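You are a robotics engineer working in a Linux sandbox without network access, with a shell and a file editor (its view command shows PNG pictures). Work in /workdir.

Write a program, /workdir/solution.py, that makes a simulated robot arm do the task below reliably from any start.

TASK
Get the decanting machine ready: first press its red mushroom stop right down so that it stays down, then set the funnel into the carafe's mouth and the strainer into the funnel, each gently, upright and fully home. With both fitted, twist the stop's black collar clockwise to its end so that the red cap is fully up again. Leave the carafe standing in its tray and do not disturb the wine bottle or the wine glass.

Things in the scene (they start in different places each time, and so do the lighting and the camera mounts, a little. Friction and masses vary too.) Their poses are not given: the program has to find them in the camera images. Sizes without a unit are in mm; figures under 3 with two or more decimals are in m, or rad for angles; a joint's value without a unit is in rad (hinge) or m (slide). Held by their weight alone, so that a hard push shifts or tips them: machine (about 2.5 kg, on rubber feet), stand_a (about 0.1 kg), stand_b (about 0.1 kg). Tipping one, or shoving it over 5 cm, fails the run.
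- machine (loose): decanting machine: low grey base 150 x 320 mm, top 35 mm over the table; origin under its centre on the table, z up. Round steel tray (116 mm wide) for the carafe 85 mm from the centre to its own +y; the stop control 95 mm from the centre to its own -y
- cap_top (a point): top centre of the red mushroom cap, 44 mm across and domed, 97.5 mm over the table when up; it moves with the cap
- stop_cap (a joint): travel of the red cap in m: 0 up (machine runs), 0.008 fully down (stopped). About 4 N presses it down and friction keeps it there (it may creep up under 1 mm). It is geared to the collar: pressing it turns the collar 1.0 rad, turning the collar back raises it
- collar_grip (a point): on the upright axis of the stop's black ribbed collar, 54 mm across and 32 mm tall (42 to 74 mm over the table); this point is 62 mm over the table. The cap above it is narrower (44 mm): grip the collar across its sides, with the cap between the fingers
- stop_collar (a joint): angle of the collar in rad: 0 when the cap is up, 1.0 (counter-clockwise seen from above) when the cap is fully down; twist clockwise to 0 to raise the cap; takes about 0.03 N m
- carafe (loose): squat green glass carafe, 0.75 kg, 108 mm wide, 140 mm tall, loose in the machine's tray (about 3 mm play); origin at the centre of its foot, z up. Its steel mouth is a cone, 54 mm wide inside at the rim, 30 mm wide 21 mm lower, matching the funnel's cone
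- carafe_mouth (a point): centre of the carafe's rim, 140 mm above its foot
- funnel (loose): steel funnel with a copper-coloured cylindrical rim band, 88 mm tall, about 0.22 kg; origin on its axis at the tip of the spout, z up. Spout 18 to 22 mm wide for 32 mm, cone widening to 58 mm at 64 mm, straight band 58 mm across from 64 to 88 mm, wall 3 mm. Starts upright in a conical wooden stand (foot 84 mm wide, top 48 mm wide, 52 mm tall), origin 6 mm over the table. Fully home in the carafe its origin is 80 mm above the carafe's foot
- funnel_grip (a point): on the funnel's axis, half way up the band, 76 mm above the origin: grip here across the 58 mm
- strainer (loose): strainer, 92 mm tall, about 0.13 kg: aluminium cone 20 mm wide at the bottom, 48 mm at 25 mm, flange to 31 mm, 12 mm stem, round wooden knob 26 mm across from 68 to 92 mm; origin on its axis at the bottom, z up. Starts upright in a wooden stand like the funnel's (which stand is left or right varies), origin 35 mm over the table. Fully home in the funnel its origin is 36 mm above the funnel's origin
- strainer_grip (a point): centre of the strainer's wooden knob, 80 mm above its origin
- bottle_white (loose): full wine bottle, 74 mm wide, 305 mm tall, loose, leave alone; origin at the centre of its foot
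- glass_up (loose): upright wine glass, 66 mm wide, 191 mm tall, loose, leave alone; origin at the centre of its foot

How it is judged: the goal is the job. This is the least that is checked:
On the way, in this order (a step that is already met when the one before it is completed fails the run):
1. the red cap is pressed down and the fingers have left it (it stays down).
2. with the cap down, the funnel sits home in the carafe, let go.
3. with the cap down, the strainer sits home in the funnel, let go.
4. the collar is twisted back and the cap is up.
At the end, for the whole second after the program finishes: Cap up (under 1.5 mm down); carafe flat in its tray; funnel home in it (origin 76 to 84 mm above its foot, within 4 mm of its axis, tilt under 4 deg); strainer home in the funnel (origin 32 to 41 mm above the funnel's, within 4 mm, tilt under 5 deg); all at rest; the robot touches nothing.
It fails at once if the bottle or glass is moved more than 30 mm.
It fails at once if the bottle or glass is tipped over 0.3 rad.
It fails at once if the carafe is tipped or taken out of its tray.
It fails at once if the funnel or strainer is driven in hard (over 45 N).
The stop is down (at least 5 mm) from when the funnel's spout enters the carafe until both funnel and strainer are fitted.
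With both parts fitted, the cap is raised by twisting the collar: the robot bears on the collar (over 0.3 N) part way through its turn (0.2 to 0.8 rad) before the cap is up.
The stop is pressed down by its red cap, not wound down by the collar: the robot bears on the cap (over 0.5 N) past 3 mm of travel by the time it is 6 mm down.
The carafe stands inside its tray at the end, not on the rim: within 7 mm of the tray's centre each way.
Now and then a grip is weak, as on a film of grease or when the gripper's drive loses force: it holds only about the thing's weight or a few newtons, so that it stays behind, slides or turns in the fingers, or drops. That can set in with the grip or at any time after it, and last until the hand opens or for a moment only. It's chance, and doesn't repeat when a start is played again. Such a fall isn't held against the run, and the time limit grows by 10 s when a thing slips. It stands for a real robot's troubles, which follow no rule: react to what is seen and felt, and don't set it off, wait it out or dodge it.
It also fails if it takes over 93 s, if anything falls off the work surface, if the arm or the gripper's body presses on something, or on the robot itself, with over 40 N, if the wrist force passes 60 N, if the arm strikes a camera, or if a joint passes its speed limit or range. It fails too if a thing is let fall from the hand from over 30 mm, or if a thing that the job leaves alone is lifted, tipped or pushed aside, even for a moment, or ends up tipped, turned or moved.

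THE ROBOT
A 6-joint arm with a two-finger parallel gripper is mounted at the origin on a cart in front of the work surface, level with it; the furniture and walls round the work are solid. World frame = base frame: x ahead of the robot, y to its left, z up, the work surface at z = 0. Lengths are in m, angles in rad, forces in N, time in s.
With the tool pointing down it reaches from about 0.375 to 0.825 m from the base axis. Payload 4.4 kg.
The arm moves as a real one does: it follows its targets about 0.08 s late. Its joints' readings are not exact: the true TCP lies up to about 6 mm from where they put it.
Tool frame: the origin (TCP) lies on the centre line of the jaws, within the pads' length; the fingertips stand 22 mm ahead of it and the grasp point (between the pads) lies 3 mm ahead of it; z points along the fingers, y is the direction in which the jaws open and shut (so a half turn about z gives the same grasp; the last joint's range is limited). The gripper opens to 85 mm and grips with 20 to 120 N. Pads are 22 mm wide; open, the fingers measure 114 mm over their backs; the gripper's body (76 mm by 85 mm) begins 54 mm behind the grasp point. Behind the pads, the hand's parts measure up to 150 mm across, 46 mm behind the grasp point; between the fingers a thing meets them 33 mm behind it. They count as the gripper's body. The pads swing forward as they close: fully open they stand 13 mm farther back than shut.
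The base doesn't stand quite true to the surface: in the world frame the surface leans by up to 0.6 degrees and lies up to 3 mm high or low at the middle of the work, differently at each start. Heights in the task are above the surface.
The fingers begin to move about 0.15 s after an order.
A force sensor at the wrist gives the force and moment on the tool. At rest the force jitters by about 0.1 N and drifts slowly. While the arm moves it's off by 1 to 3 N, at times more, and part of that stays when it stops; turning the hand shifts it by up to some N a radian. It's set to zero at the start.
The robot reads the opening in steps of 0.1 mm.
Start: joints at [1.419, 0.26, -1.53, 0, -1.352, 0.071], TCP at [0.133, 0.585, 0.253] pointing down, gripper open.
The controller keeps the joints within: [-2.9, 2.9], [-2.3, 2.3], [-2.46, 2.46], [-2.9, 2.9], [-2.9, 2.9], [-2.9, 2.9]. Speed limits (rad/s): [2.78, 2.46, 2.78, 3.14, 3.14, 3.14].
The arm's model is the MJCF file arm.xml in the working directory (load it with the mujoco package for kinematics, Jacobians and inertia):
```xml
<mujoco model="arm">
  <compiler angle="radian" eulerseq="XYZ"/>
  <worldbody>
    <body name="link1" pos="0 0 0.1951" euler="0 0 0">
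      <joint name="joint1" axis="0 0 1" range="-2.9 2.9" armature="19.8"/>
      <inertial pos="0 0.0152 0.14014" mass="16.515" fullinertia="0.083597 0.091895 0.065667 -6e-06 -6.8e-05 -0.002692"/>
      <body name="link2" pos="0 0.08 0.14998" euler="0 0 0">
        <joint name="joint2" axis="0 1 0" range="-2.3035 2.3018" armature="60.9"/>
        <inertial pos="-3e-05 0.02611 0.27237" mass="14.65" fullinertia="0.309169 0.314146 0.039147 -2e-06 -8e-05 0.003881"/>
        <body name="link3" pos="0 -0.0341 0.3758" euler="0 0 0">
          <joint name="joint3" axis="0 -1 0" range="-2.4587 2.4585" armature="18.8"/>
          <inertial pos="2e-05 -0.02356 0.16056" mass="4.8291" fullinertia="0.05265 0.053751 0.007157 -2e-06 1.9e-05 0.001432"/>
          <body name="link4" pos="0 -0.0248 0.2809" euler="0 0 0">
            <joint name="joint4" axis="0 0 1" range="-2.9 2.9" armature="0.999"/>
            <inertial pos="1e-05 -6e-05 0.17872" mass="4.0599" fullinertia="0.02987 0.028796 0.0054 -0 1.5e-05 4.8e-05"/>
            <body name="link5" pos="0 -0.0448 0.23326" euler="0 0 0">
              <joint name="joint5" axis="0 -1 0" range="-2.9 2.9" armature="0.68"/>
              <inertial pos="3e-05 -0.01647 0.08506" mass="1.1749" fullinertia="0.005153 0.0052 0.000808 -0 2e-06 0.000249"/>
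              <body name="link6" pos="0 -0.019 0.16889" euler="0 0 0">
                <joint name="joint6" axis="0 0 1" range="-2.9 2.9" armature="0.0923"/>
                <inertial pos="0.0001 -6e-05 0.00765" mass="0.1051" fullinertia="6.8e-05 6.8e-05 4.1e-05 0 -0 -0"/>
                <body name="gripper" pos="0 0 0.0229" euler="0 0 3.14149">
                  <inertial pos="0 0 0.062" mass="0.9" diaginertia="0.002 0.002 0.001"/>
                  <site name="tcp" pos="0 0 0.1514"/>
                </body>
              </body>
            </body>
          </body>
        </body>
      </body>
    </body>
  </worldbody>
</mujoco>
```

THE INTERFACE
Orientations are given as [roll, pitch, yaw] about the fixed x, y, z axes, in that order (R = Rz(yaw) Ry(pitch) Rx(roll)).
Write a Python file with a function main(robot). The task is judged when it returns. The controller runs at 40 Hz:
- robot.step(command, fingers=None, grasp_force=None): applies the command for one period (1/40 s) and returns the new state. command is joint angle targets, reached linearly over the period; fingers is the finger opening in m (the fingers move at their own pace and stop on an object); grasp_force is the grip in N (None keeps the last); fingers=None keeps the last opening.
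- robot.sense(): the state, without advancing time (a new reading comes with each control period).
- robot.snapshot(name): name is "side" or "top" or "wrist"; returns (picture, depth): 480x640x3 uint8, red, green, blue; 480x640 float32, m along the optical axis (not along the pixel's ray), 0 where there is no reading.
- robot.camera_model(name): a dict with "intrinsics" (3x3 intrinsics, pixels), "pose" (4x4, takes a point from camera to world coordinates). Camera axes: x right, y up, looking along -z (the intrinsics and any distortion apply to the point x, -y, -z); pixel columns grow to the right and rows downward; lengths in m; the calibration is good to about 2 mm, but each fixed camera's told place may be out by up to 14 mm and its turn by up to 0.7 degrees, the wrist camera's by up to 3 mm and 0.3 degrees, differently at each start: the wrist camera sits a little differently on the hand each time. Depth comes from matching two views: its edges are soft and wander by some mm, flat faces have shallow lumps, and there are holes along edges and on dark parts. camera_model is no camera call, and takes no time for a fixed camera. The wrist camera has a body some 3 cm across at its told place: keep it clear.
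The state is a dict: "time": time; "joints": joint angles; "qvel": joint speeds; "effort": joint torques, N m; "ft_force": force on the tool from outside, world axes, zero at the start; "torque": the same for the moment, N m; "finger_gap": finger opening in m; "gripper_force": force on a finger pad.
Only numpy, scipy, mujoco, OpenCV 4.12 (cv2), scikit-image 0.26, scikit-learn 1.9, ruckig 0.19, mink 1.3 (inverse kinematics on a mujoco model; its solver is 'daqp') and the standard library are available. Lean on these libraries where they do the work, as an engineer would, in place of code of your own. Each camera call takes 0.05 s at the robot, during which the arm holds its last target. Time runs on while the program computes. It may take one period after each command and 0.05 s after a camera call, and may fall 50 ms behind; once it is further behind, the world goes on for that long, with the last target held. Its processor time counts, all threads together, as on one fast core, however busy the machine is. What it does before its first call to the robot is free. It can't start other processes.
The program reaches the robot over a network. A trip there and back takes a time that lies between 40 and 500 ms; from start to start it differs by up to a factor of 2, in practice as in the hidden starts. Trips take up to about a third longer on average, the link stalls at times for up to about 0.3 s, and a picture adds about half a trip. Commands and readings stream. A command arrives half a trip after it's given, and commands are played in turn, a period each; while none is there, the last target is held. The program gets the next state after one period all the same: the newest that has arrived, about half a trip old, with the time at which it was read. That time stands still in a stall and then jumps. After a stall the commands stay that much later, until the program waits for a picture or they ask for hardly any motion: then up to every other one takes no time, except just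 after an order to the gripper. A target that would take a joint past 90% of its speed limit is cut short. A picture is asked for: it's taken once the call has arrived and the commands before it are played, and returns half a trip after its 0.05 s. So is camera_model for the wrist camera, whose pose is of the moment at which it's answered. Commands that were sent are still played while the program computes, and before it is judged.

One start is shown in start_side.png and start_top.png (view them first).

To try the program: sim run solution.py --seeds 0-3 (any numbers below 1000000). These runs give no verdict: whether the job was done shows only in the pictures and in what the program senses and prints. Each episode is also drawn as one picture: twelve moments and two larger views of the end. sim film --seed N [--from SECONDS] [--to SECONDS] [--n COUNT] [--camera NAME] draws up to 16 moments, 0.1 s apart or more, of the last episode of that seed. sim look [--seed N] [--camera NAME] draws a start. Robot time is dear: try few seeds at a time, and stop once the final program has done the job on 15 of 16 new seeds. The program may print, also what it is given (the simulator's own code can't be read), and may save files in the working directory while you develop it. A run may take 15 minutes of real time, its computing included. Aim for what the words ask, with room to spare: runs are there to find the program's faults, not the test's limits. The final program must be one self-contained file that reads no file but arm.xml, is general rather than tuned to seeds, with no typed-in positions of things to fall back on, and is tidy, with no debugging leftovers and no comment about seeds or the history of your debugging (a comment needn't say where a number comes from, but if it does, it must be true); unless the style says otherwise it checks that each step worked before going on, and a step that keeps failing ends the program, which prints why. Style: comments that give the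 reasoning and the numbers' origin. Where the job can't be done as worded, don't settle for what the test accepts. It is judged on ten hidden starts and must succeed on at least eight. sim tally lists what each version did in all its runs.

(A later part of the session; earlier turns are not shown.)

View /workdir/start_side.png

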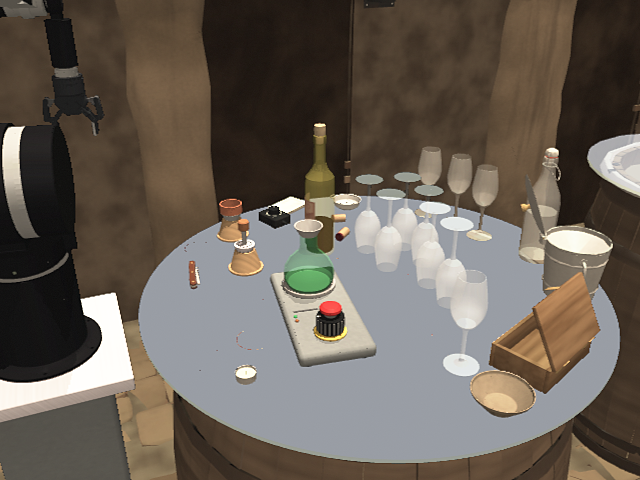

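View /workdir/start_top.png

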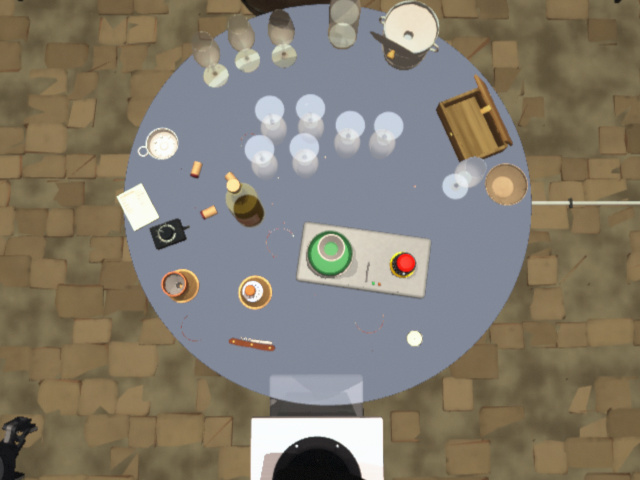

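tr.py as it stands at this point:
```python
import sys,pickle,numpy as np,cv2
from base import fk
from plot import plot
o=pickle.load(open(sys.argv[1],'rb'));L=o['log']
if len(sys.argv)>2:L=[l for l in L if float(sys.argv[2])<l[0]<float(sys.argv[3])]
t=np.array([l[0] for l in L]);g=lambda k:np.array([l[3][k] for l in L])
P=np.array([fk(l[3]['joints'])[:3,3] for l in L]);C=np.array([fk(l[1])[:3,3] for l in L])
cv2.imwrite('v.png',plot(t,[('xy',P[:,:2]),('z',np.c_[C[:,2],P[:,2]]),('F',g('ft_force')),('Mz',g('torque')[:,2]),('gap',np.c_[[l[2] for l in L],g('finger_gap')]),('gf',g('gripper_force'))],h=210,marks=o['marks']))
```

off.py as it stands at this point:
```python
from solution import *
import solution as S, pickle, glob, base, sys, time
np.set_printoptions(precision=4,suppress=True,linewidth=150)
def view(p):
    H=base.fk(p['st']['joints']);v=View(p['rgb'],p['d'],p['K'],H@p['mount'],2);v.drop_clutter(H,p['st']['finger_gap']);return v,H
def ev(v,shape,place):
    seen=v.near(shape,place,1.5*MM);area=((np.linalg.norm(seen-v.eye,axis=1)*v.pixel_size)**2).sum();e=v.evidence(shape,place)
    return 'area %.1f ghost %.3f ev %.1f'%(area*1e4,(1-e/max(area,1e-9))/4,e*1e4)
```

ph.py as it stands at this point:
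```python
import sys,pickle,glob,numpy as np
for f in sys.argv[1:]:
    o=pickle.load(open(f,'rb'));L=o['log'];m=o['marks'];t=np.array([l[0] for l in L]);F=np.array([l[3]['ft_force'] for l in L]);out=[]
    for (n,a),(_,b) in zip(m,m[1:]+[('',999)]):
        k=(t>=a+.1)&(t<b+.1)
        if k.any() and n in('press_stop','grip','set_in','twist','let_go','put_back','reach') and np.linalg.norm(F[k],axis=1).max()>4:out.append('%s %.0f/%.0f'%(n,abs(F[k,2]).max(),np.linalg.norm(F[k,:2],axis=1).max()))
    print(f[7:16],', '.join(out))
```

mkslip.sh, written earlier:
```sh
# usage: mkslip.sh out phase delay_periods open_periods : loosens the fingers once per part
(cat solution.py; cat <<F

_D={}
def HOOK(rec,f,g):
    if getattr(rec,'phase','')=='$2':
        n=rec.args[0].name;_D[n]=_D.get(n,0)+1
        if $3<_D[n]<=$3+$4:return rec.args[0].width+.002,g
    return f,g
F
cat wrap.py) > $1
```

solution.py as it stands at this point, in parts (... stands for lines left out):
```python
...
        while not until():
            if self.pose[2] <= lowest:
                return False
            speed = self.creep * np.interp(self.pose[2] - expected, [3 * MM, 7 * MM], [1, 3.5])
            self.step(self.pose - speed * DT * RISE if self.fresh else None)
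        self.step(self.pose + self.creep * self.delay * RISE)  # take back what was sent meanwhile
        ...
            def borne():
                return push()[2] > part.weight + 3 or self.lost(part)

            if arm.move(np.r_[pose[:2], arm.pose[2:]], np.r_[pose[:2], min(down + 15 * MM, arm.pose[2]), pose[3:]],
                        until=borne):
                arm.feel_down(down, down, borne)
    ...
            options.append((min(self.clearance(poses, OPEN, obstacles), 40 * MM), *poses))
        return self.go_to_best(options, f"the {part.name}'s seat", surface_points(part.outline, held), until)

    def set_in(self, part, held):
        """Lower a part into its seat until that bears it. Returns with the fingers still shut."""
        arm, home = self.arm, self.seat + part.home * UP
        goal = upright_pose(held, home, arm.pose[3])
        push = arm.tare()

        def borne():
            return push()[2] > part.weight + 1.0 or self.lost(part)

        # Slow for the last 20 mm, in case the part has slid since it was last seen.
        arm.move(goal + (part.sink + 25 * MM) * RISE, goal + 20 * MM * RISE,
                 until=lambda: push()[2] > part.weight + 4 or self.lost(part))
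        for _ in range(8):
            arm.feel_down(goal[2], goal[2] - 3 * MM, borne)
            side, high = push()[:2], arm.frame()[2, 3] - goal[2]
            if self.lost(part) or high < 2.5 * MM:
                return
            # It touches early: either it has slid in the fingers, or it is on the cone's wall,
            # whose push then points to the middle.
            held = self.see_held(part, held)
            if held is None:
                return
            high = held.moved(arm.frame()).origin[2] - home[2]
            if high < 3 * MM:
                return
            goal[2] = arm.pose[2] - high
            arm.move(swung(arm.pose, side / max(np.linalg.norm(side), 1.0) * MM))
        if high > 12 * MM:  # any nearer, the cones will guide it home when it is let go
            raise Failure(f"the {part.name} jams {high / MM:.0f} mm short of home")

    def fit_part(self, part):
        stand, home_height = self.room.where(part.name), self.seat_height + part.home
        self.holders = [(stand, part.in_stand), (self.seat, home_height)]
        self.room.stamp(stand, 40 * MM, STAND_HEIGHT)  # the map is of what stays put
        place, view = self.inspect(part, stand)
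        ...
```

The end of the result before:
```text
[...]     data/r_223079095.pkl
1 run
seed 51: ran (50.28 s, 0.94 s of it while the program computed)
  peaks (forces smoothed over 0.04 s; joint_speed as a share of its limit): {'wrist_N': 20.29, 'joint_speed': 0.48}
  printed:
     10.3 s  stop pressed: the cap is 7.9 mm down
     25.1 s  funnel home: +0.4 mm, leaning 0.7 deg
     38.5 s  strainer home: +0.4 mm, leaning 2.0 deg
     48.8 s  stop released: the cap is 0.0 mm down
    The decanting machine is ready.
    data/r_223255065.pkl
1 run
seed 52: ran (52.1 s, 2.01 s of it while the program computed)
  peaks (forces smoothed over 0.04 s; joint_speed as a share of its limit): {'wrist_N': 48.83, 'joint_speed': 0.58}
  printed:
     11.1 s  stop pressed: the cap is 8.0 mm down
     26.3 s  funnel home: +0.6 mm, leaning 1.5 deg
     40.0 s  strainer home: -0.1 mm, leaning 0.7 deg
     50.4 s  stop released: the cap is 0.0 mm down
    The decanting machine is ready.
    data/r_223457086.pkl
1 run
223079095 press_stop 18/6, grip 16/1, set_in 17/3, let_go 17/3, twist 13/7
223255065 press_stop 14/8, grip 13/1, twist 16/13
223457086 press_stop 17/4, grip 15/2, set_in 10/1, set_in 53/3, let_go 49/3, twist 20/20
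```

```bash
cd /workdir; python tr.py data/r_223457086.pkl 34 41;  cp v.png v3.png; python tr.py data/r_223079095.pkl 19 29; cat > t10.py <<'E'
from off import *
for f in sys.argv[1:]:
  o=pickle.load(open(f,'rb'));P=o['pics']
  for i,p in enumerate(P):
    g=p['st']['finger_gap']
    if p['n']=='wrist' and g<.06:
        part=FUNNEL if g>.04 else STRAINER;v,H=view(p)
        pl=v.best(part.outline,[v.refine(part.outline,Place(np.array([0,0,part.grip+part.setback+s]),-UP).moved(H)) for s in (0,.01,.02,.03)])
        print(f[7:16],i,p['st']['time'],part.name,pl and pl.moved(np.linalg.inv(H)),p['st']['gripper_force'])
E
python t10.py data/r_223457086.pkl data/r_223079095.pkl
```

View /workdir/v3.png

View /workdir/v.png

```text
223457086 6 19.3833 funnel Place(origin=array([-0.0008, -0.0005,  0.085 ]), axis=array([ 0.0026,  0.0086, -1.    ])) 32.35451404005289
223457086 7 22.4583 funnel Place(origin=array([-0.0007, -0.0002,  0.085 ]), axis=array([ 0.0006,  0.004 , -1.    ])) 32.39487653598189
223457086 10 32.5083 strainer Place(origin=array([ 0.0009, -0.0005,  0.0819]), axis=array([-0.0081,  0.0083, -0.9999])) 29.472219238414255
223457086 11 36.025 strainer Place(origin=array([0.0003, 0.    , 0.0848]), axis=array([-0.0021,  0.0027, -1.    ])) 31.826476239220938
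223457086 12 37.7667 strainer Place(origin=array([-0.0006, -0.001 ,  0.1082]), axis=array([ 0.0072,  0.0158, -0.9998])) 46.573822419159114
223079095 6 19.65 funnel Place(origin=array([-0.0005, -0.0006,  0.085 ]), axis=array([ 0.0042,  0.0072, -1.    ])) 32.55447575356811
223079095 7 22.6167 funnel Place(origin=array([-0.0005, -0.0018,  0.0953]), axis=array([ 0.0056,  0.0208, -0.9998])) 32.448891982858186
223079095 10 34.725 strainer Place(origin=array([ 0.0003, -0.0004,  0.0822]), axis=array([-0.0065,  0.0015, -1.    ])) 29.47789024918052
223079095 11 38.2917 strainer Place(origin=array([ 0.0025, -0.0019,  0.1024]), axis=array([-0.0213,  0.0235, -0.9995])) 29.724619051503396
```

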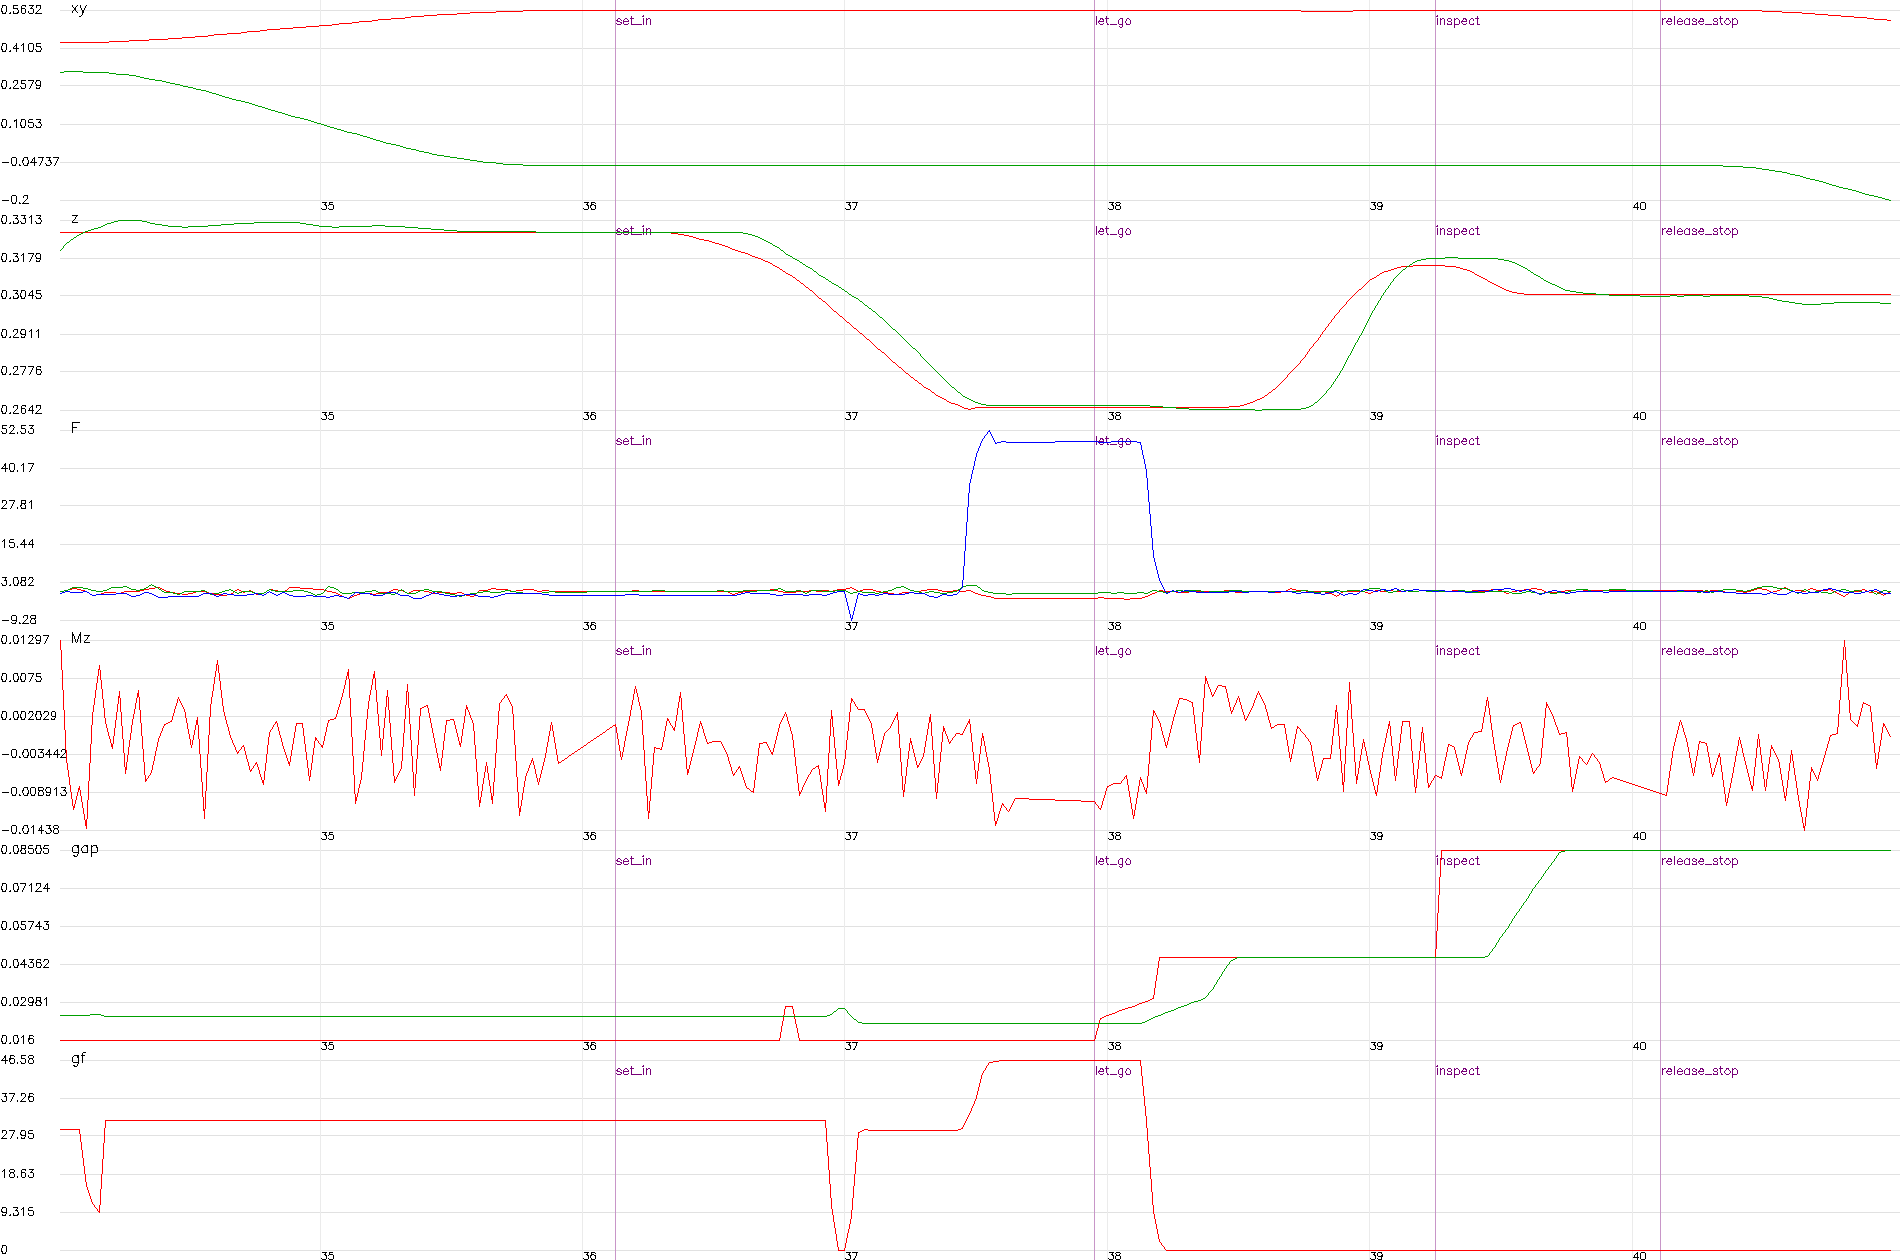

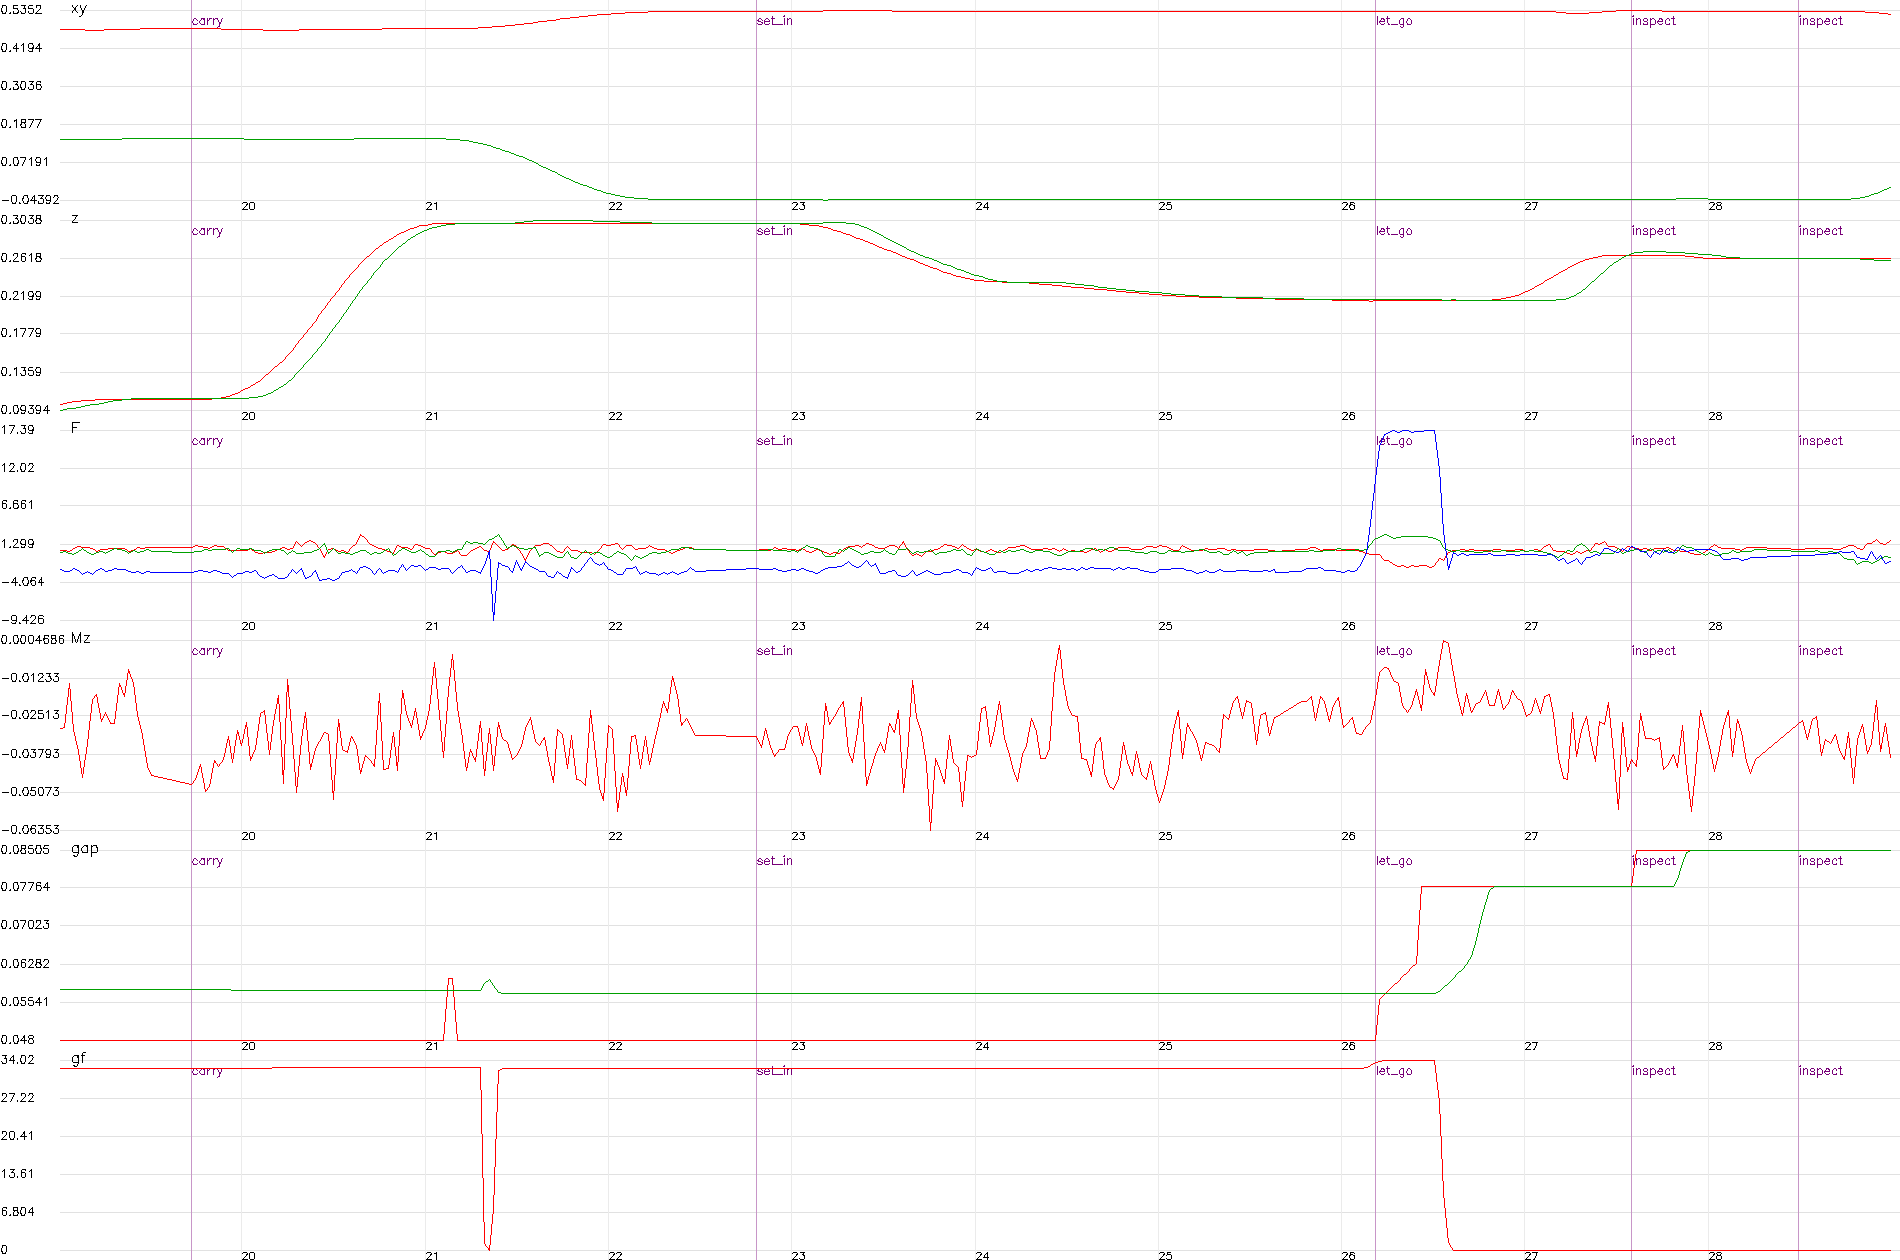

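```bash
cd /workdir; python - <<'E'
s=open('solution.py').read()
def rep(a,b):
    global s
    assert s.count(a)==1,(s.count(a),a)
    s=s.replace(a,b)
def between(a,b,new):
    global s
    s=s[:s.index(a)]+new+s[s.index(b):]
rep("[3 * MM, 7 * MM], [1, 3.5]","[2 * MM, 5 * MM], [1, 2.3]")
rep("min(down + 15 * MM, arm.pose[2])","min(down + 25 * MM, arm.pose[2])")
between("    def set_in(","    def fit_part(",'''    def set_in(self, part, held):
        """Lower a part into its seat until that bears it. Returns with the fingers still shut."""
        arm, home = self.arm, self.seat + part.home * UP
        push, yaw, shift = arm.tare(), arm.pose[3], np.zeros(2)
        # It could slide this far in the pads and still be held, so all of that is done by feel.
        slack = part.height - part.grip - part.setback + FINGERTIPS

        def slipped():  # since the last look
            return (abs(arm.state["gripper_force"] - grip["gripper_force"]) > 4
                    or abs(arm.state["finger_gap"] - grip["finger_gap"]) > 0.5 * MM)

        def borne(margin=1.0):
            return push()[2] > part.weight + margin

        for _ in range(8):
            grip, goal = arm.state, swung(upright_pose(held, home, yaw), shift)
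            high = arm.pose[2] - goal[2]
            if arm.move(goal + high * RISE, goal + min(high, slack) * RISE, until=lambda: slipped() or borne(4)):
                arm.feel_down(goal[2], goal[2] - 3 * MM, lambda: slipped() or borne())
            if self.lost(part) or (not slipped() and arm.frame()[2, 3] - goal[2] < 2.5 * MM):
                return
            if borne():  # too early, so on the cone's wall, whose push points to the middle
                shift += push()[:2] / max(np.linalg.norm(push()[:2]), 1.0) * MM
            held = self.see_held(part, held)
            if held is None:
                return
            high = held.moved(arm.frame()).origin[2] - home[2]
            if high < 3 * MM:
                return
        if high > 12 * MM:  # any nearer, the cones will guide it home when it is let go
            raise Failure(f"the {part.name} jams {high / MM:.0f} mm short of home")

''')
open('solution.py','w').write(s)
E
sh mkslip.sh c.py set_in 25 2;sh mkslip.sh b.py set_in 62 1; sim run c.py --seeds 52 | grep -v drawn; sim run b.py --seeds 53 | grep -v drawn; python ph.py $(ls data/r_* | tail -2); python t10.py $(ls data/r_* | tail -2)
```

```bash
cd /workdir; cat solution.py; awk 'length>110' solution.py | wc -l
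```

```text
seed 52: ran (53.48 s, 1.66 s of it while the program computed)
  peaks (forces smoothed over 0.04 s; joint_speed as a share of its limit): {'wrist_N': 18.42, 'joint_speed': 0.58}
  printed:
     11.1 s  stop pressed: the cap is 8.1 mm down
     26.2 s  funnel home: +0.5 mm, leaning 0.9 deg
     41.7 s  strainer home: +0.5 mm, leaning 0.8 deg
     52.0 s  stop released: the cap is 0.0 mm down
    The decanting machine is ready.
    data/r_223817102.pkl
1 run
seed 53: ran (56.32 s, 0.57 s of it while the program computed)
  peaks (forces smoothed over 0.04 s; joint_speed as a share of its limit): {'wrist_N': 18.02, 'joint_speed': 0.57}
  printed:
     10.6 s  stop pressed: the cap is 8.0 mm down
     29.0 s  funnel home: +0.0 mm, leaning 0.2 deg
     44.8 s  strainer home: +0.6 mm, leaning 0.4 deg
     54.9 s  stop released: the cap is 0.0 mm down
    The decanting machine is ready.
    data/r_224197856.pkl
1 run
223817102 press_stop 19/5, grip 15/2, set_in 9/1, set_in 10/2, let_go 6/2, twist 14/7
224197856 press_stop 19/9, grip 12/1, set_in 7/3, let_go 7/3, set_in 7/2, twist 15/9
223817102 6 19.4083 funnel Place(origin=array([-0.0006, -0.0004,  0.085 ]), axis=array([ 0.0003,  0.0063, -1.    ])) 32.35591694712639
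223817102 7 22.475 funnel Place(origin=array([-0.0005, -0.0003,  0.085 ]), axis=array([-0.0011,  0.0054, -1.    ])) 32.39517834037542
223817102 8 23.7167 funnel Place(origin=array([ 0.0009, -0.0005,  0.1373]), axis=array([ 0.0069, -0.0017, -1.    ])) 0.0
223817102 11 32.4333 strainer Place(origin=array([ 0.0005, -0.0008,  0.0817]), axis=array([-0.002 ,  0.0107, -0.9999])) 29.47343182861914
223817102 12 35.9 strainer Place(origin=array([ 0.0008, -0.0002,  0.0818]), axis=array([-0.0054,  0.0027, -1.    ])) 29.48765611606177
223817102 13 37.1167 strainer Place(origin=array([ 0.0008, -0.0004,  0.1052]), axis=array([-0.0068,  0.0062, -1.    ])) 29.46203312545549
224197856 6 18.9333 funnel Place(origin=array([-0.001 , -0.0002,  0.0846]), axis=array([ 0.0056,  0.0047, -1.    ])) 32.54023952409625
224197856 7 22.5083 funnel Place(origin=array([-0.0008, -0.0004,  0.0846]), axis=array([ 0.0023,  0.0078, -1.    ])) 32.592175249010324
224197856 8 24.6083 funnel Place(origin=array([-0.0009, -0.0002,  0.0865]), axis=array([ 0.0031,  0.0052, -1.    ])) 32.50650960020721
224197856 11 34.9417 strainer Place(origin=array([-0.0001,  0.0002,  0.0817]), axis=array([-0.0005,  0.0012, -1.    ])) 29.509492771758232
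224197856 12 38.0917 strainer Place(origin=array([0.0002, 0.0002, 0.0817]), axis=array([-0.0049,  0.0018, -1.    ])) 29.50813508068677
224197856 13 40.2 strainer Place(origin=array([0.0007, 0.0006, 0.0886]), axis=array([-0.0102, -0.002 , -0.9999])) 29.48212178351241
```

```text
"""Get the decanting machine ready: press the stop, fit funnel and strainer, release the stop.

The top camera gives a rough map (its mount may be out by some 30 mm at the table). Whatever the
hand touches is measured again from close by with the wrist camera, so that the errors of the
joint readings mostly cancel. All the things handled are turned shapes, and are found by fitting
their outlines to the depth picture. The last millimetres of each contact are made by feel, and
each step is checked by eye. A part that slips is gripped anew, wherever it has come to lie.

Units are m, rad, N and s. Sizes are the task's, unless a comment says that they were measured.
A hand pose is [x, y, z, yaw, roll, tilt]; with all angles 0 the fingers point down and the wrist
camera is on the +x side.
"""
from dataclasses import dataclass

import cv2
import mink
import mujoco
import numpy as np
from ruckig import InputParameter, Ruckig, Synchronization, Trajectory
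from scipy import ndimage
from scipy.optimize import least_squares
from scipy.spatial import KDTree
from scipy.spatial.transform import Rotation
from sklearn.cluster import DBSCAN

MM = 1e-3
DT = 1 / 40
UP = np.array([0.0, 0.0, 1.0])
RISE = np.array([0.0, 0.0, 1.0, 0.0, 0.0, 0.0])  # upward, as a change of pose
TURN = np.array([0.0, 0.0, 0.0, 1.0, 0.0, 0.0])  # counter-clockwise, as a change of pose
ATTEMPTS = 5                                     # for each step; more would not fit in the time


class Failure(Exception):
    """A step cannot be done; the message says why."""


# ---------------------------------------------------------------------------------- the things

def outline(*corners):
    """Half a section, as (radius, height) in mm, with the material on the left of the line."""
    return np.array(corners, float) * MM


@dataclass(frozen=True, eq=False)
class Part:
    """A part to be fitted. Its seat is the thing that it goes into."""
    name: str
    outline: np.ndarray
    weight: float
    width: float     # across the grip
    grip: float      # height of the grip over the origin
    setback: float   # the TCP stays this far short of the grip
    in_stand: float  # height of the origin over the table at the start
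    home: float      # height of the origin over the seat's origin when fitted
    sink: float      # depth of the origin under the seat's rim when fitted

    @property
    def height(self):
        return self.outline[:, 1].max()


# The setbacks keep the fingertips 6 to 7 mm over the seat's rim when the part is home.
FUNNEL = Part(
    "funnel", outline((9, 0), (11, 32), (29, 64), (29, 88), (26, 88), (26, 64), (8, 32), (6, 0)),
    weight=2.2, width=58 * MM, grip=77 * MM, setback=6.5 * MM,
    in_stand=6 * MM, home=80 * MM, sink=60 * MM)
STRAINER = Part(  # the rounding of the knob was measured with the wrist camera
    "strainer", outline((0, 0), (10, 0), (24, 25), (24, 31), (6, 31), (6, 68), (11, 68), (13, 72),
                        (13, 88), (10.5, 92), (0, 92)),
    weight=1.3, width=26 * MM, grip=80 * MM, setback=1 * MM,
    in_stand=35 * MM, home=36 * MM, sink=52 * MM)

STAND_HEIGHT = 52 * MM
CARAFE_FOOT = 39 * MM  # over the table, in its tray; measured
CARAFE_HEIGHT = 140 * MM
CARAFE_MOUTH = outline((30, 137), (30, 140), (27, 140), (15, 119), (15, 100))
CAP_TOP = 97.5 * MM
CAP_TRAVEL = 8 * MM
COLLAR_WIDTH = 54 * MM
COLLAR_TURN = 1.0


def stop_outline(travel):
    """Collar and cap, from the table up. The shape of the dome was measured."""
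    drop = travel / MM
    return outline((27, 42), (27, 74), (20, 74), (21, 92 - drop), (15, 96 - drop), (0, 97.5 - drop))


@dataclass
class Place:
    """Where a turned shape is. The turn about its own axis does not matter."""
    origin: np.ndarray
    axis: np.ndarray

    def at(self, height):
        return self.origin + height * self.axis

    def moved(self, frame):
        return Place(transform(frame, self.origin), frame[:3, :3] @ self.axis)


# ------------------------------------------------------------------------------------ geometry

def transform(frame, points):
    return points @ frame[:3, :3].T + frame[:3, 3]


def unit(vector):
    return vector / np.linalg.norm(vector)


def angle_between(a, b):
    return np.arccos(np.clip(a @ b, -1, 1))


def bearing(vector):
    return np.arctan2(vector[1], vector[0])


def off_axis(points, centre):
    """Horizontal distance of points from a centre."""
    return np.linalg.norm(points[..., :2] - centre[:2], axis=-1)


def hand_pose(position, yaw, roll=0.0, tilt=0.0):
    """The last joint is mid-range when the yaw equals the arm's bearing: wrap the yaw round that."""
    ahead = bearing(position)
    return np.r_[position, ahead + (yaw - ahead + np.pi) % (2 * np.pi) - np.pi, roll, tilt]


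def hand_frame(pose):
    frame = np.eye(4)
    frame[:3, :3] = Rotation.from_euler("ZXY", pose[3:]).as_matrix() * [1, -1, -1]
    frame[:3, 3] = pose[:3]
    return frame


def backed_off(pose, distance):
    """The pose drawn back along the fingers."""
    return pose - np.r_[distance * hand_frame(pose)[:3, 2], 0, 0, 0]


def swung(pose, shift):
    """The pose, fingers down, with the TCP shifted in x and y by a swing about the wrist.

    The big joints stick and ignore shifts of a millimetre or two (measured), but the wrist's
    joints follow them. The wrist is 343 mm from the TCP, so 1 mm costs a lean of only 0.17 deg.
    """
    ahead, left, _ = Rotation.from_euler("z", -pose[3]).apply(np.r_[shift, 0])
    return pose + np.r_[shift, 0, 0, left / 0.343, -ahead / 0.343]


def upright_pose(held, origin, yaw):
    """The hand pose that stands a part (held: its place in the tool frame) upright at origin."""
    x, y, z = held.axis * [1, -1, -1]
    pose = hand_pose(origin, yaw, np.arctan2(y, np.hypot(x, z)), -np.arctan2(x, z))
    pose[:3] -= hand_frame(pose)[:3, :3] @ held.origin
    return pose


FINGERTIPS = 22 * MM  # ahead of the TCP, when shut
OPEN = 85 * MM


def hand_distance(points, gap):
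    """Distance of points, in the tool frame, from boxes that enclose the hand and the wrist."""
    jaw = gap / MM / 2
    tips = 22 - 13 * (gap / OPEN) ** 3  # the pads swing back 13 mm, mostly near full opening
    boxes = np.array([  # lower and upper corners; the first five are mirrored in y
        [(-11, jaw, -20), (11, jaw + 14.5, tips)],      # fingers
        [(-20, jaw, -43), (20, jaw + 26, tips - 37)],   # their links
        [(-20, 0, -95), (20, jaw + 32.5, -30)],         # knuckles and palm
        [(-38, 0, -175), (38, 43, -51)],                # body
        [(-55, 0, -343), (55, 55, -175)],               # last link but one, as big as it looks
        [(38, -5, -140), (86, 36, -100)],               # camera, at its told place, and bracket
    ]) * MM
    mirrored = np.c_[points[:, 0], abs(points[:, 1]), points[:, 2]]
    distances = [np.linalg.norm(p - np.clip(p, low, high), axis=1)
                 for p, (low, high) in zip([mirrored] * 5 + [points], boxes)]
    return np.min(distances, axis=0)


def surface_distance(points, eye, shape, place):
    """Signed distance of points from a turned shape.

    Only faces turned towards the eye count; else the two sides of a thin wall get mixed up.
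    """
    start, along = shape[:-1], np.diff(shape, axis=0)
    length = np.linalg.norm(along, axis=1)
    normal = along[:, ::-1] * [1, -1] / length[:, None]
    height = (points - place.origin) @ place.axis
    outward = points - place.origin - height[:, None] * place.axis
    radius = np.linalg.norm(outward, axis=1) + 1e-9
    sight = eye - points
    hidden = np.c_[(sight * outward).sum(1) / radius, sight @ place.axis] @ normal.T < -0.01
    offset = np.c_[radius, height][:, None] - start
    offset -= np.clip((offset * along).sum(2) / length ** 2, 0, 1)[..., None] * along
    distance = np.linalg.norm(offset, axis=2) + 20 * MM * hidden
    each, face = np.arange(len(points)), distance.argmin(1)
    return distance[each, face] * np.sign((offset[each, face] * normal[face]).sum(1))


def surface_points(shape, place):
    """Points spread over a turned shape."""
    section = np.linspace(shape[:-1], shape[1:], 4).reshape(-1, 2)
    turn = np.linspace(0, 2 * np.pi, 16, endpoint=False)
    ring = np.c_[np.cos(turn), np.sin(turn)] @ across(place.axis)
    return (place.at(section[:, 1:])[:, None] + section[:, :1, None] * ring).reshape(-1, 3)


def across(axis):
    """Two unit vectors square to an axis and to each other."""
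    return np.linalg.svd(axis[None])[2][1:]


def thinned(points, count):
    return points[::len(points) // count + 1]


# -------------------------------------------------------------------------------------- vision

class View:
    """One picture, as points in the world, with the plane of the table as seen in it."""

    def __init__(self, picture, depth, intrinsics, camera, stride=1):
        self.intrinsics, self.camera, self.eye = intrinsics, camera, camera[:3, 3]
        # The nearest reading within 5 pixels (2 mm from close by), since edges wander that much.
        self.nearest = cv2.erode(np.where(depth > 0, depth, np.inf), np.ones((11, 11)))
        self.nearest[np.isinf(self.nearest)] = 0
        rows, columns = np.mgrid[:depth.shape[0]:stride, :depth.shape[1]:stride]
        ranges = depth[::stride, ::stride]
        rays = np.stack([(columns - intrinsics[0, 2]) / intrinsics[0, 0],
                         (intrinsics[1, 2] - rows) / intrinsics[1, 1], -np.ones(rows.shape)], -1)
        self.cloud = transform(camera, rays * ranges[..., None])
        self.valid = ranges > 0
        self.pixel_size = stride / intrinsics[0, 0]  # at a range of 1 m

        # The hue bands (OpenCV's 0 to 180) were read from the cameras' pictures.
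        hue, saturation, _ = cv2.split(cv2.cvtColor(picture[::stride, ::stride], cv2.COLOR_RGB2HSV))
        self.red = ((hue < 6) | (hue > 172)) & (saturation > 150)
        self.green = (hue > 45) & (hue < 85) & (saturation > 50)
        self.orange = (hue >= 6) & (hue < 25) & (saturation > 80)

        self.plane = self.fit_table()
        self.heights = np.where(self.valid, self.height(self.cloud), -1.0)
        self.points = self.cloud[self.valid]

    def fit_table(self):
        """z = plane @ (x, y, 1), from the points near z = 0, leaving out ever more of the rest."""
        near = thinned(self.cloud[self.valid & (abs(self.cloud[..., 2]) < 28 * MM)], 3000)
        if len(near) < 200:
            return np.zeros(3)
        terms, plane = np.c_[near[:, :2], np.ones(len(near))], np.r_[0, 0, np.median(near[:, 2])]
        for share in (90, 80, 70, 70):
            misfit = abs(terms @ plane - near[:, 2])
            keep = misfit <= np.percentile(misfit, share)
            plane = np.linalg.lstsq(terms[keep], near[keep, 2], rcond=None)[0]
        return plane

    def height(self, points):
        """Height over the table. Within one picture this repeats to about 0.2 mm (measured)."""
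        return points[..., 2] - points[..., :2] @ self.plane[:2] - self.plane[2]

    def over_table(self, xy, height):
        return np.r_[xy[:2], xy[:2] @ self.plane[:2] + self.plane[2] + height]

    @property
    def up(self):
        return unit(np.r_[-self.plane[:2], 1])

    def drop_clutter(self, hand, gap):
        """Leave out the hand itself, and the smeared points on either side of a step in depth."""
        ranges = self.cloud @ -self.camera[:3, 2]
        step = (ndimage.maximum_filter(np.where(self.valid, ranges, -9), 3)
                - ndimage.minimum_filter(np.where(self.valid, ranges, 9), 3))
        points = self.cloud[self.valid & (step < 12 * MM)]
        in_tool = transform(np.linalg.inv(hand), points)
        margin = 12 * MM if gap > OPEN - 2 * MM else 3 * MM  # narrow when it may hold something
        own = in_tool[:, 2] < FINGERTIPS + margin
        own[own] = hand_distance(in_tool[own], gap) < margin
        self.points = points[~own]

    def near(self, shape, place, distance):
        """The points within a distance of a shape's surface."""
        low, high = shape[:, 1].min(), shape[:, 1].max()
        reach = np.hypot(shape[:, 0].max(), (high - low) / 2) + distance
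        points = self.points[np.linalg.norm(self.points - place.at((low + high) / 2), axis=1) < reach]
        return points[abs(surface_distance(points, self.eye, shape, place)) < distance]

    def fit(self, points, shape, start, noise, tilts=True):
        """Move a shape from start onto the points; those much farther off than noise hardly pull."""
        pivot, sideways = shape[:, 1].mean(), across(start.axis)

        def place(x):  # tilts are scaled to the shift that they cause 40 mm from the pivot
            axis = unit(start.axis + x[3:] @ sideways / 40) if tilts else start.axis
            return Place(start.at(pivot) + x[:3] * MM - pivot * axis, axis)

        if len(points) < 30:
            return start
        return place(least_squares(
            lambda x: surface_distance(points, self.eye, shape, place(x)) / MM,
            np.zeros(5 if tilts else 3), loss="soft_l1" if noise > 2 * MM else "cauchy",
            f_scale=noise / MM, x_scale=3.0, ftol=1e-3, max_nfev=30).x)

    def refine(self, shape, place, tilts=True):
        """Close in on a place that is right to within some 8 mm."""
        for distance, noise, count in ((10 * MM, 2 * MM, 500), (3 * MM, 0.7 * MM, 1500)):
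            place = self.fit(thinned(self.near(shape, place, distance), count), shape, place, noise, tilts)
        return place

    def evidence(self, shape, place):
        """Area of the shape that is seen to be there, in m2, less for any that is seen through."""
        seen = self.near(shape, place, 1.5 * MM)
        area = ((np.linalg.norm(seen - self.eye, axis=1) * self.pixel_size) ** 2).sum()
        local = transform(np.linalg.inv(self.camera), surface_points(shape, place)) * [1, -1, -1]
        pixels = (local / local[:, 2:]) @ self.intrinsics.T
        measured = ndimage.map_coordinates(self.nearest, pixels[:, 1::-1].T, order=0)
        return area * (1 - 4 * np.mean(measured > local[:, 2] + 6 * MM))

    def best(self, shape, places):
        """The place with the most evidence, or None if that is too little.

        A true match shows about as much area as the shape's widest section, or up to a quarter
        less (measured); a strainer's knob alone would show under a third of it.
        """
        scores = [self.evidence(shape, place) for place in places]
        enough = 0.4 * np.pi * shape[:, 0].max() ** 2
        return places[np.argmax(scores)] if max(scores, default=0) > enough else None

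    def upright(self, shape, xy, height, tilts=False):
        """Find a shape that stands within some 30 mm of xy, its origin at a height over the table."""
        top = height + shape[:, 1].max()
        crown = self.points[(abs(self.height(self.points) - top) < 8 * MM)
                            & (off_axis(self.points, xy) < 65 * MM)]
        if len(crown) < 30:
            return None
        place = self.refine(shape, Place(self.over_table(crown.mean(0), height), self.up), False)
< truncated lines 339-865 >
....max(initial=STAND_HEIGHT)
            self.hover(xy, level + 60 * MM, f"the {part.name}")
        view = self.arm.look()
        places = [view.upright(part.outline, centre, height, tilts=True)
                  for centre, height in self.holders if off_axis(centre, xy) < 0.15]
        places = [place for place in places if place]
        if not any(angle_between(place.axis, view.up) < 0.1 for place in places):
            for lump in self.room.strangers(view)[:3]:
                if place := view.tumbled(part.outline, lump):
                    places.append(place)
                    break
        return view.best(part.outline, places), view

    def search(self, part):
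        """Find a part that has fallen out of the wrist camera's sight."""
        tried = [centre for centre, _ in self.holders]
        for lookout in (hand_pose(self.stop + 0.28 * UP, bearing(self.stop)), self.park):
            self.go_to_best([(1, lookout, lookout)], "a place that leaves the table in view")
            self.arm.settle()
            for xy in self.room.changes()[:3]:
                if np.hypot(*xy) < 0.8 and all(off_axis(xy, other) > 30 * MM for other in tried):
                    tried.append(xy)
                    place, view = self.inspect(part, xy)
                    if place:
                        return place, view
        for centre, _ in self.holders:
            place, view = self.inspect(part, centre)
            if place:
                return place, view
        raise Failure(f"the {part.name} fell and is nowhere to be seen within reach")

    def reach(self, pose, opening):
        """Bring the fingers round a thing; returns False, backed off, if they meet anything."""
        arm = self.arm
        arm.opening = opening
        push, before = arm.tare(), backed_off(pose, 45 * MM)
        pace = arm.CLOSE if abs(pose[4:]).max() < 0.05 else arm.TIGHT
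        # Moving upsets the force reading by up to 3 N, so twice that is taken as a touch.
        if not arm.move(before, pose, pace=pace, until=lambda: np.linalg.norm(push()) > 6):
            touch = np.r_[arm.frame()[:3, 3], pose[3:]]
            if np.linalg.norm(touch - pose) > 4 * MM:
                arm.move(before)
                return False
            arm.move(backed_off(touch, 1.5 * MM))  # the table, as good as where it was expected
        arm.settle(0.8 * MM)
        return True

    @staticmethod
    def grips(part, place):
        """Poses that have the jaws across a part's grip, the handiest first.

        The fingers may be at up to 90 degrees to its axis, which the hand must then lean by to
        stand it upright, but at no more than 50 degrees to the vertical, so as to clear the table.
        """
        level = unit(np.cross(UP, place.axis + [1e-6, 0, 0]))
        options = []
        for spin in np.arange(0, 2 * np.pi, np.pi / 12):
            jaws = Rotation.from_rotvec(spin * place.axis).apply(level)
            for slant in np.radians(np.arange(-90, 91, 7.5)):
                fingers = Rotation.from_rotvec(slant * jaws).apply(-place.axis)
                lean = angle_between(fingers, -UP)
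                if lean < 0.87:
                    turn = Rotation.from_matrix(np.c_[np.cross(jaws, fingers), -jaws, -fingers])
                    pose = hand_pose(place.at(part.grip), *turn.as_euler("ZXY"))
                    wrist_turn = abs(pose[3] - bearing(pose))
                    options.append((abs(slant) + 0.5 * lean + abs(jaws[2]) + 0.05 * wrist_turn, pose))
        return [backed_off(pose, part.setback) for _, pose in sorted(options, key=lambda o: o[0])]

    def face(self, part, place, view):
        """Bring the hand in front of a part, with room to grip it. Returns the pose and the
        opening for that, and the part's place as seen from there; None if it has rolled on."""
        arm, point = self.arm, place.at(part.grip)
        if angle_between(place.axis, UP) < 0.12 and off_axis(point, arm.pose) < 25 * MM and any(
                off_axis(point, centre) < 25 * MM for centre, _ in self.holders):
            # The hand hovers over it, with room to go down, and the pads will set it straight.
            return hand_pose(point + part.setback * UP, arm.pose[3]), part.width + self.SPARE, place

        # The wrist view shows the surroundings to the mm, once stray points are left out. The map
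        # adds, to some 8 mm, what is farther off or too high for that view.
        close = view.points[off_axis(view.points, point) < 0.14]
        close = close[abs(surface_distance(close, view.eye, part.outline, place)) > 5 * MM]
        close = thinned(close[KDTree(close).query(close, k=6)[0][:, -1] < 4 * MM], 6000)
        far = self.room.obstacles()
        far = far[(off_axis(far, point) > 0.1) | (far[:, 2] > point[2] + 50 * MM)]

        def fits(pose, opening):
            way_in = [backed_off(pose, distance) for distance in (0, 25 * MM, 60 * MM)]
            overhead = [p + rise * RISE for p in way_in[::2] for rise in (0.05, 0.1, 0.15, 0.2)]
            return (all(self.clearance([p], opening, close) > 1.5 * MM for p in way_in)
                    and all(self.clearance([p], opening, far) > 6 * MM for p in way_in + overhead))

        # The strainer's knob is so thin that on the table only the pads' ends can reach it.
        shallower = np.array([0, 8, 14] if part is STRAINER else [0, 3]) * MM
        grips = self.grips(part, place)
        for opening in (part.width + self.SPARE, part.width + 6 * MM):
            for grip in grips:
                pose = next((p for p in (backed_off(grip, d) for d in shallower) if fits(p, opening)), None)
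                poses = None if pose is None else self.route(backed_off(pose, 60 * MM), pose)
                if poses is not None:
                    arm.follow(poses)
                    # The joint readings err differently in this posture, so look again from here.
                    view = arm.look()
                    place = view.best(part.outline, [view.refine(part.outline, place)])
                    return place and (pose + np.r_[place.at(part.grip) - point, 0, 0, 0], opening, place)
        raise Failure(f"the {part.name} lies where, or in a way that, the hand cannot grip it")

    def see_held(self, part, held):
        """The part's place in the tool frame, where it was last at held; None if it is gone."""
        view, hand = self.arm.look(), self.arm.frame()
        last = held.moved(hand)
        place = view.best(part.outline, [view.refine(part.outline, last)])
        if place is None or np.linalg.norm(place.origin - last.origin) > 3 * MM:
            # It may have slid, or swung round to hang, by more than one fit can follow.
            hanging = Place(last.at(part.grip) - part.grip * UP, UP)
            between = unit(last.axis + UP)
            starts = [last, Place(last.at(part.grip) - part.grip * between, between), hanging]
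            starts = starts if angle_between(last.axis, UP) > 0.2 else [last]
            place = view.best(part.outline, [view.refine(part.outline, Place(p.origin - slide * UP, p.axis))
                                             for p in starts for slide in (0, 10 * MM, 20 * MM)])
        self.arm.step()  # bring the readings up to date
        return None if place is None or self.lost(part) else place.moved(np.linalg.inv(hand))

    def lost(self, part):
        return self.arm.state["finger_gap"] < part.width - 6 * MM

    def weak(self):
        """A sound grip keeps within 10% of its force (measured); one that slips does not."""
        return self.arm.state["gripper_force"] < 0.7 * self.arm.grip_force

    def let_go(self, part, opening):
        self.arm.release(part.width, opening)
        self.arm.move(backed_off(self.arm.pose, 40 * MM) + 10 * MM * RISE, pace=self.arm.LADEN)

    def put_back(self, part, held, place, pose):
        """Lower a slipping part onto where it was gripped, with the hand then at pose."""
        arm = self.arm
        if held and not self.lost(part):
            slid = max(place.at(part.grip)[2] - held.moved(hand_frame(pose)).at(part.grip)[2], 0)
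            push, down = arm.tare(), pose[2] + slid

            def borne():
                return push()[2] > part.weight + 3 or self.lost(part)

            if arm.move(np.r_[pose[:2], arm.pose[2:]], np.r_[pose[:2], min(down + 25 * MM, arm.pose[2]), pose[3:]],
                        until=borne):
                arm.feel_down(down, down, borne)

    def fetch(self, part, place, view):
        """Grip a part and carry it to over its seat. Returns its place in the tool frame; or None
        if it slipped, and the hand is empty again. Also returns where the part must now be."""
        arm, xy = self.arm, place.at(part.height / 2)
        plan = self.face(part, place, view)
        if plan is None:
            return None, xy
        pose, opening, place = plan
        if not self.reach(pose, opening):
            self.say(f"the fingers met something on the way to the {part.name}")
            return None, xy
        # 30 N holds the weight many times over, and is soft on the part when it meets its seat.
        firm, pose, held = arm.grip(part.width, 30.0), arm.pose, None
        if firm:
            gripped = place.moved(np.linalg.inv(arm.frame()))
            arm.move(pose + 12 * MM * RISE)
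            held = self.see_held(part, gripped)
        if held and not self.weak() and held.moved(arm.frame()).at(part.grip)[2] > place.at(part.grip)[2] + 8 * MM:
            def leaving():
                return off_axis(arm.pose, pose) > 5 * MM

            # A grip that weakens is undone while the part is still over where it came from.
            # After that the seat is the nearest safe place.
            arrived = self.carry(part, held, until=lambda: self.lost(part) or (self.weak() and not leaving()))
            held = None if self.lost(part) else self.see_held(part, held)
            if self.lost(part):
                self.say(f"the {part.name} fell from the fingers")
                return None, arm.frame()[:3, 3]
            if held is None:
                raise Failure(f"the fingers hold something, but the {part.name} is not seen in them")
            if arrived:
                return held, self.seat
        self.say(f"the grip on the {part.name} does not hold")
        self.put_back(part, held, place, pose)
        self.let_go(part, opening)
        return None, xy

    def carry(self, part, held, until):
        """Take a part to over its seat, upright; returns False if until() stopped that."""
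        home = self.seat + part.home * UP
        # 35 mm over the rim: a part leaves the pads before it has slid down that far.
        over, obstacles, options = home + (part.sink + 35 * MM) * UP, self.around(home), []
        for turn in (0, 1, -1, 2, -2, 3, -3, 4, -4, 5, -5):
            poses = [upright_pose(held, origin, bearing(home) + turn / 2) for origin in (over, home)]
            options.append((min(self.clearance(poses, OPEN, obstacles), 40 * MM), *poses))
        return self.go_to_best(options, f"the {part.name}'s seat", surface_points(part.outline, held), until)

    def set_in(self, part, held):
        """Lower a part into its seat until that bears it. Returns with the fingers still shut."""
        arm, home = self.arm, self.seat + part.home * UP
        push, yaw, shift = arm.tare(), arm.pose[3], np.zeros(2)
        # It could slide this far in the pads and still be held, so all of that is done by feel.
        slack = part.height - part.grip - part.setback + FINGERTIPS

        def slipped():  # since the last look
            return (abs(arm.state["gripper_force"] - grip["gripper_force"]) > 4
                    or abs(arm.state["finger_gap"] - grip["finger_gap"]) > 0.5 * MM)

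        def borne(margin=1.0):
            return push()[2] > part.weight + margin

        for _ in range(8):
            grip, goal = arm.state, swung(upright_pose(held, home, yaw), shift)
            high = arm.pose[2] - goal[2]
            if arm.move(goal + high * RISE, goal + min(high, slack) * RISE, until=lambda: slipped() or borne(4)):
                arm.feel_down(goal[2], goal[2] - 3 * MM, lambda: slipped() or borne())
            if self.lost(part) or (not slipped() and arm.frame()[2, 3] - goal[2] < 2.5 * MM):
                return
            if borne():  # too early, so on the cone's wall, whose push points to the middle
                shift += push()[:2] / max(np.linalg.norm(push()[:2]), 1.0) * MM
            held = self.see_held(part, held)
            if held is None:
                return
            high = held.moved(arm.frame()).origin[2] - home[2]
            if high < 3 * MM:
                return
        if high > 12 * MM:  # any nearer, the cones will guide it home when it is let go
            raise Failure(f"the {part.name} jams {high / MM:.0f} mm short of home")

    def fit_part(self, part):
        stand, home_height = self.room.where(part.name), self.seat_height + part.home
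        self.holders = [(stand, part.in_stand), (self.seat, home_height)]
        self.room.stamp(stand, 40 * MM, STAND_HEIGHT)  # the map is of what stays put
        place, view = self.inspect(part, stand)
        if place is None:
            raise Failure(f"the wrist camera does not see the {part.name} in its stand")
        self.holders[0] = (place.origin, part.in_stand)
        self.room.register(part.name, place.origin)
        for _ in range(ATTEMPTS):
            held, xy = self.fetch(part, place, view)
            if held:
                self.set_in(part, held)
                self.let_go(part, part.width + self.SPARE)
            place, view = self.inspect(part, xy)
            if place is None:
                place, view = self.search(part)
            # Height and lean tell whether it is home: 2 mm high on these cones is 1 mm off centre.
            high, lean = view.height(place.origin) - home_height, angle_between(place.axis, view.up)
            if off_axis(place.origin, self.seat) < 8 * MM and abs(high) < 2 * MM and lean < 0.045:
                self.seat, self.seat_height = place.at(part.height) - part.height * UP, view.height(place.origin)
                self.room.stamp(self.seat, 32 * MM, self.seat_height + part.height)
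                return self.say(f"{part.name} home: {high / MM:+.1f} mm, leaning {np.degrees(lean):.1f} deg")
            self.say(f"the {part.name} is at {np.round(place.origin, 3)}, leaning {np.degrees(lean):.0f} deg")
        raise Failure(f"the {part.name} is not home after {ATTEMPTS} attempts")

    def run(self):
        self.calibrate()
        self.press_stop()
        self.find_carafe()
        self.fit_part(FUNNEL)
        self.fit_part(STRAINER)
        self.release_stop()


def main(robot):
    try:
        Job(robot).run()
    except Failure as failure:
        print(f"Stopped: {failure}.")
    else:
        print("The decanting machine is ready.")
5
```

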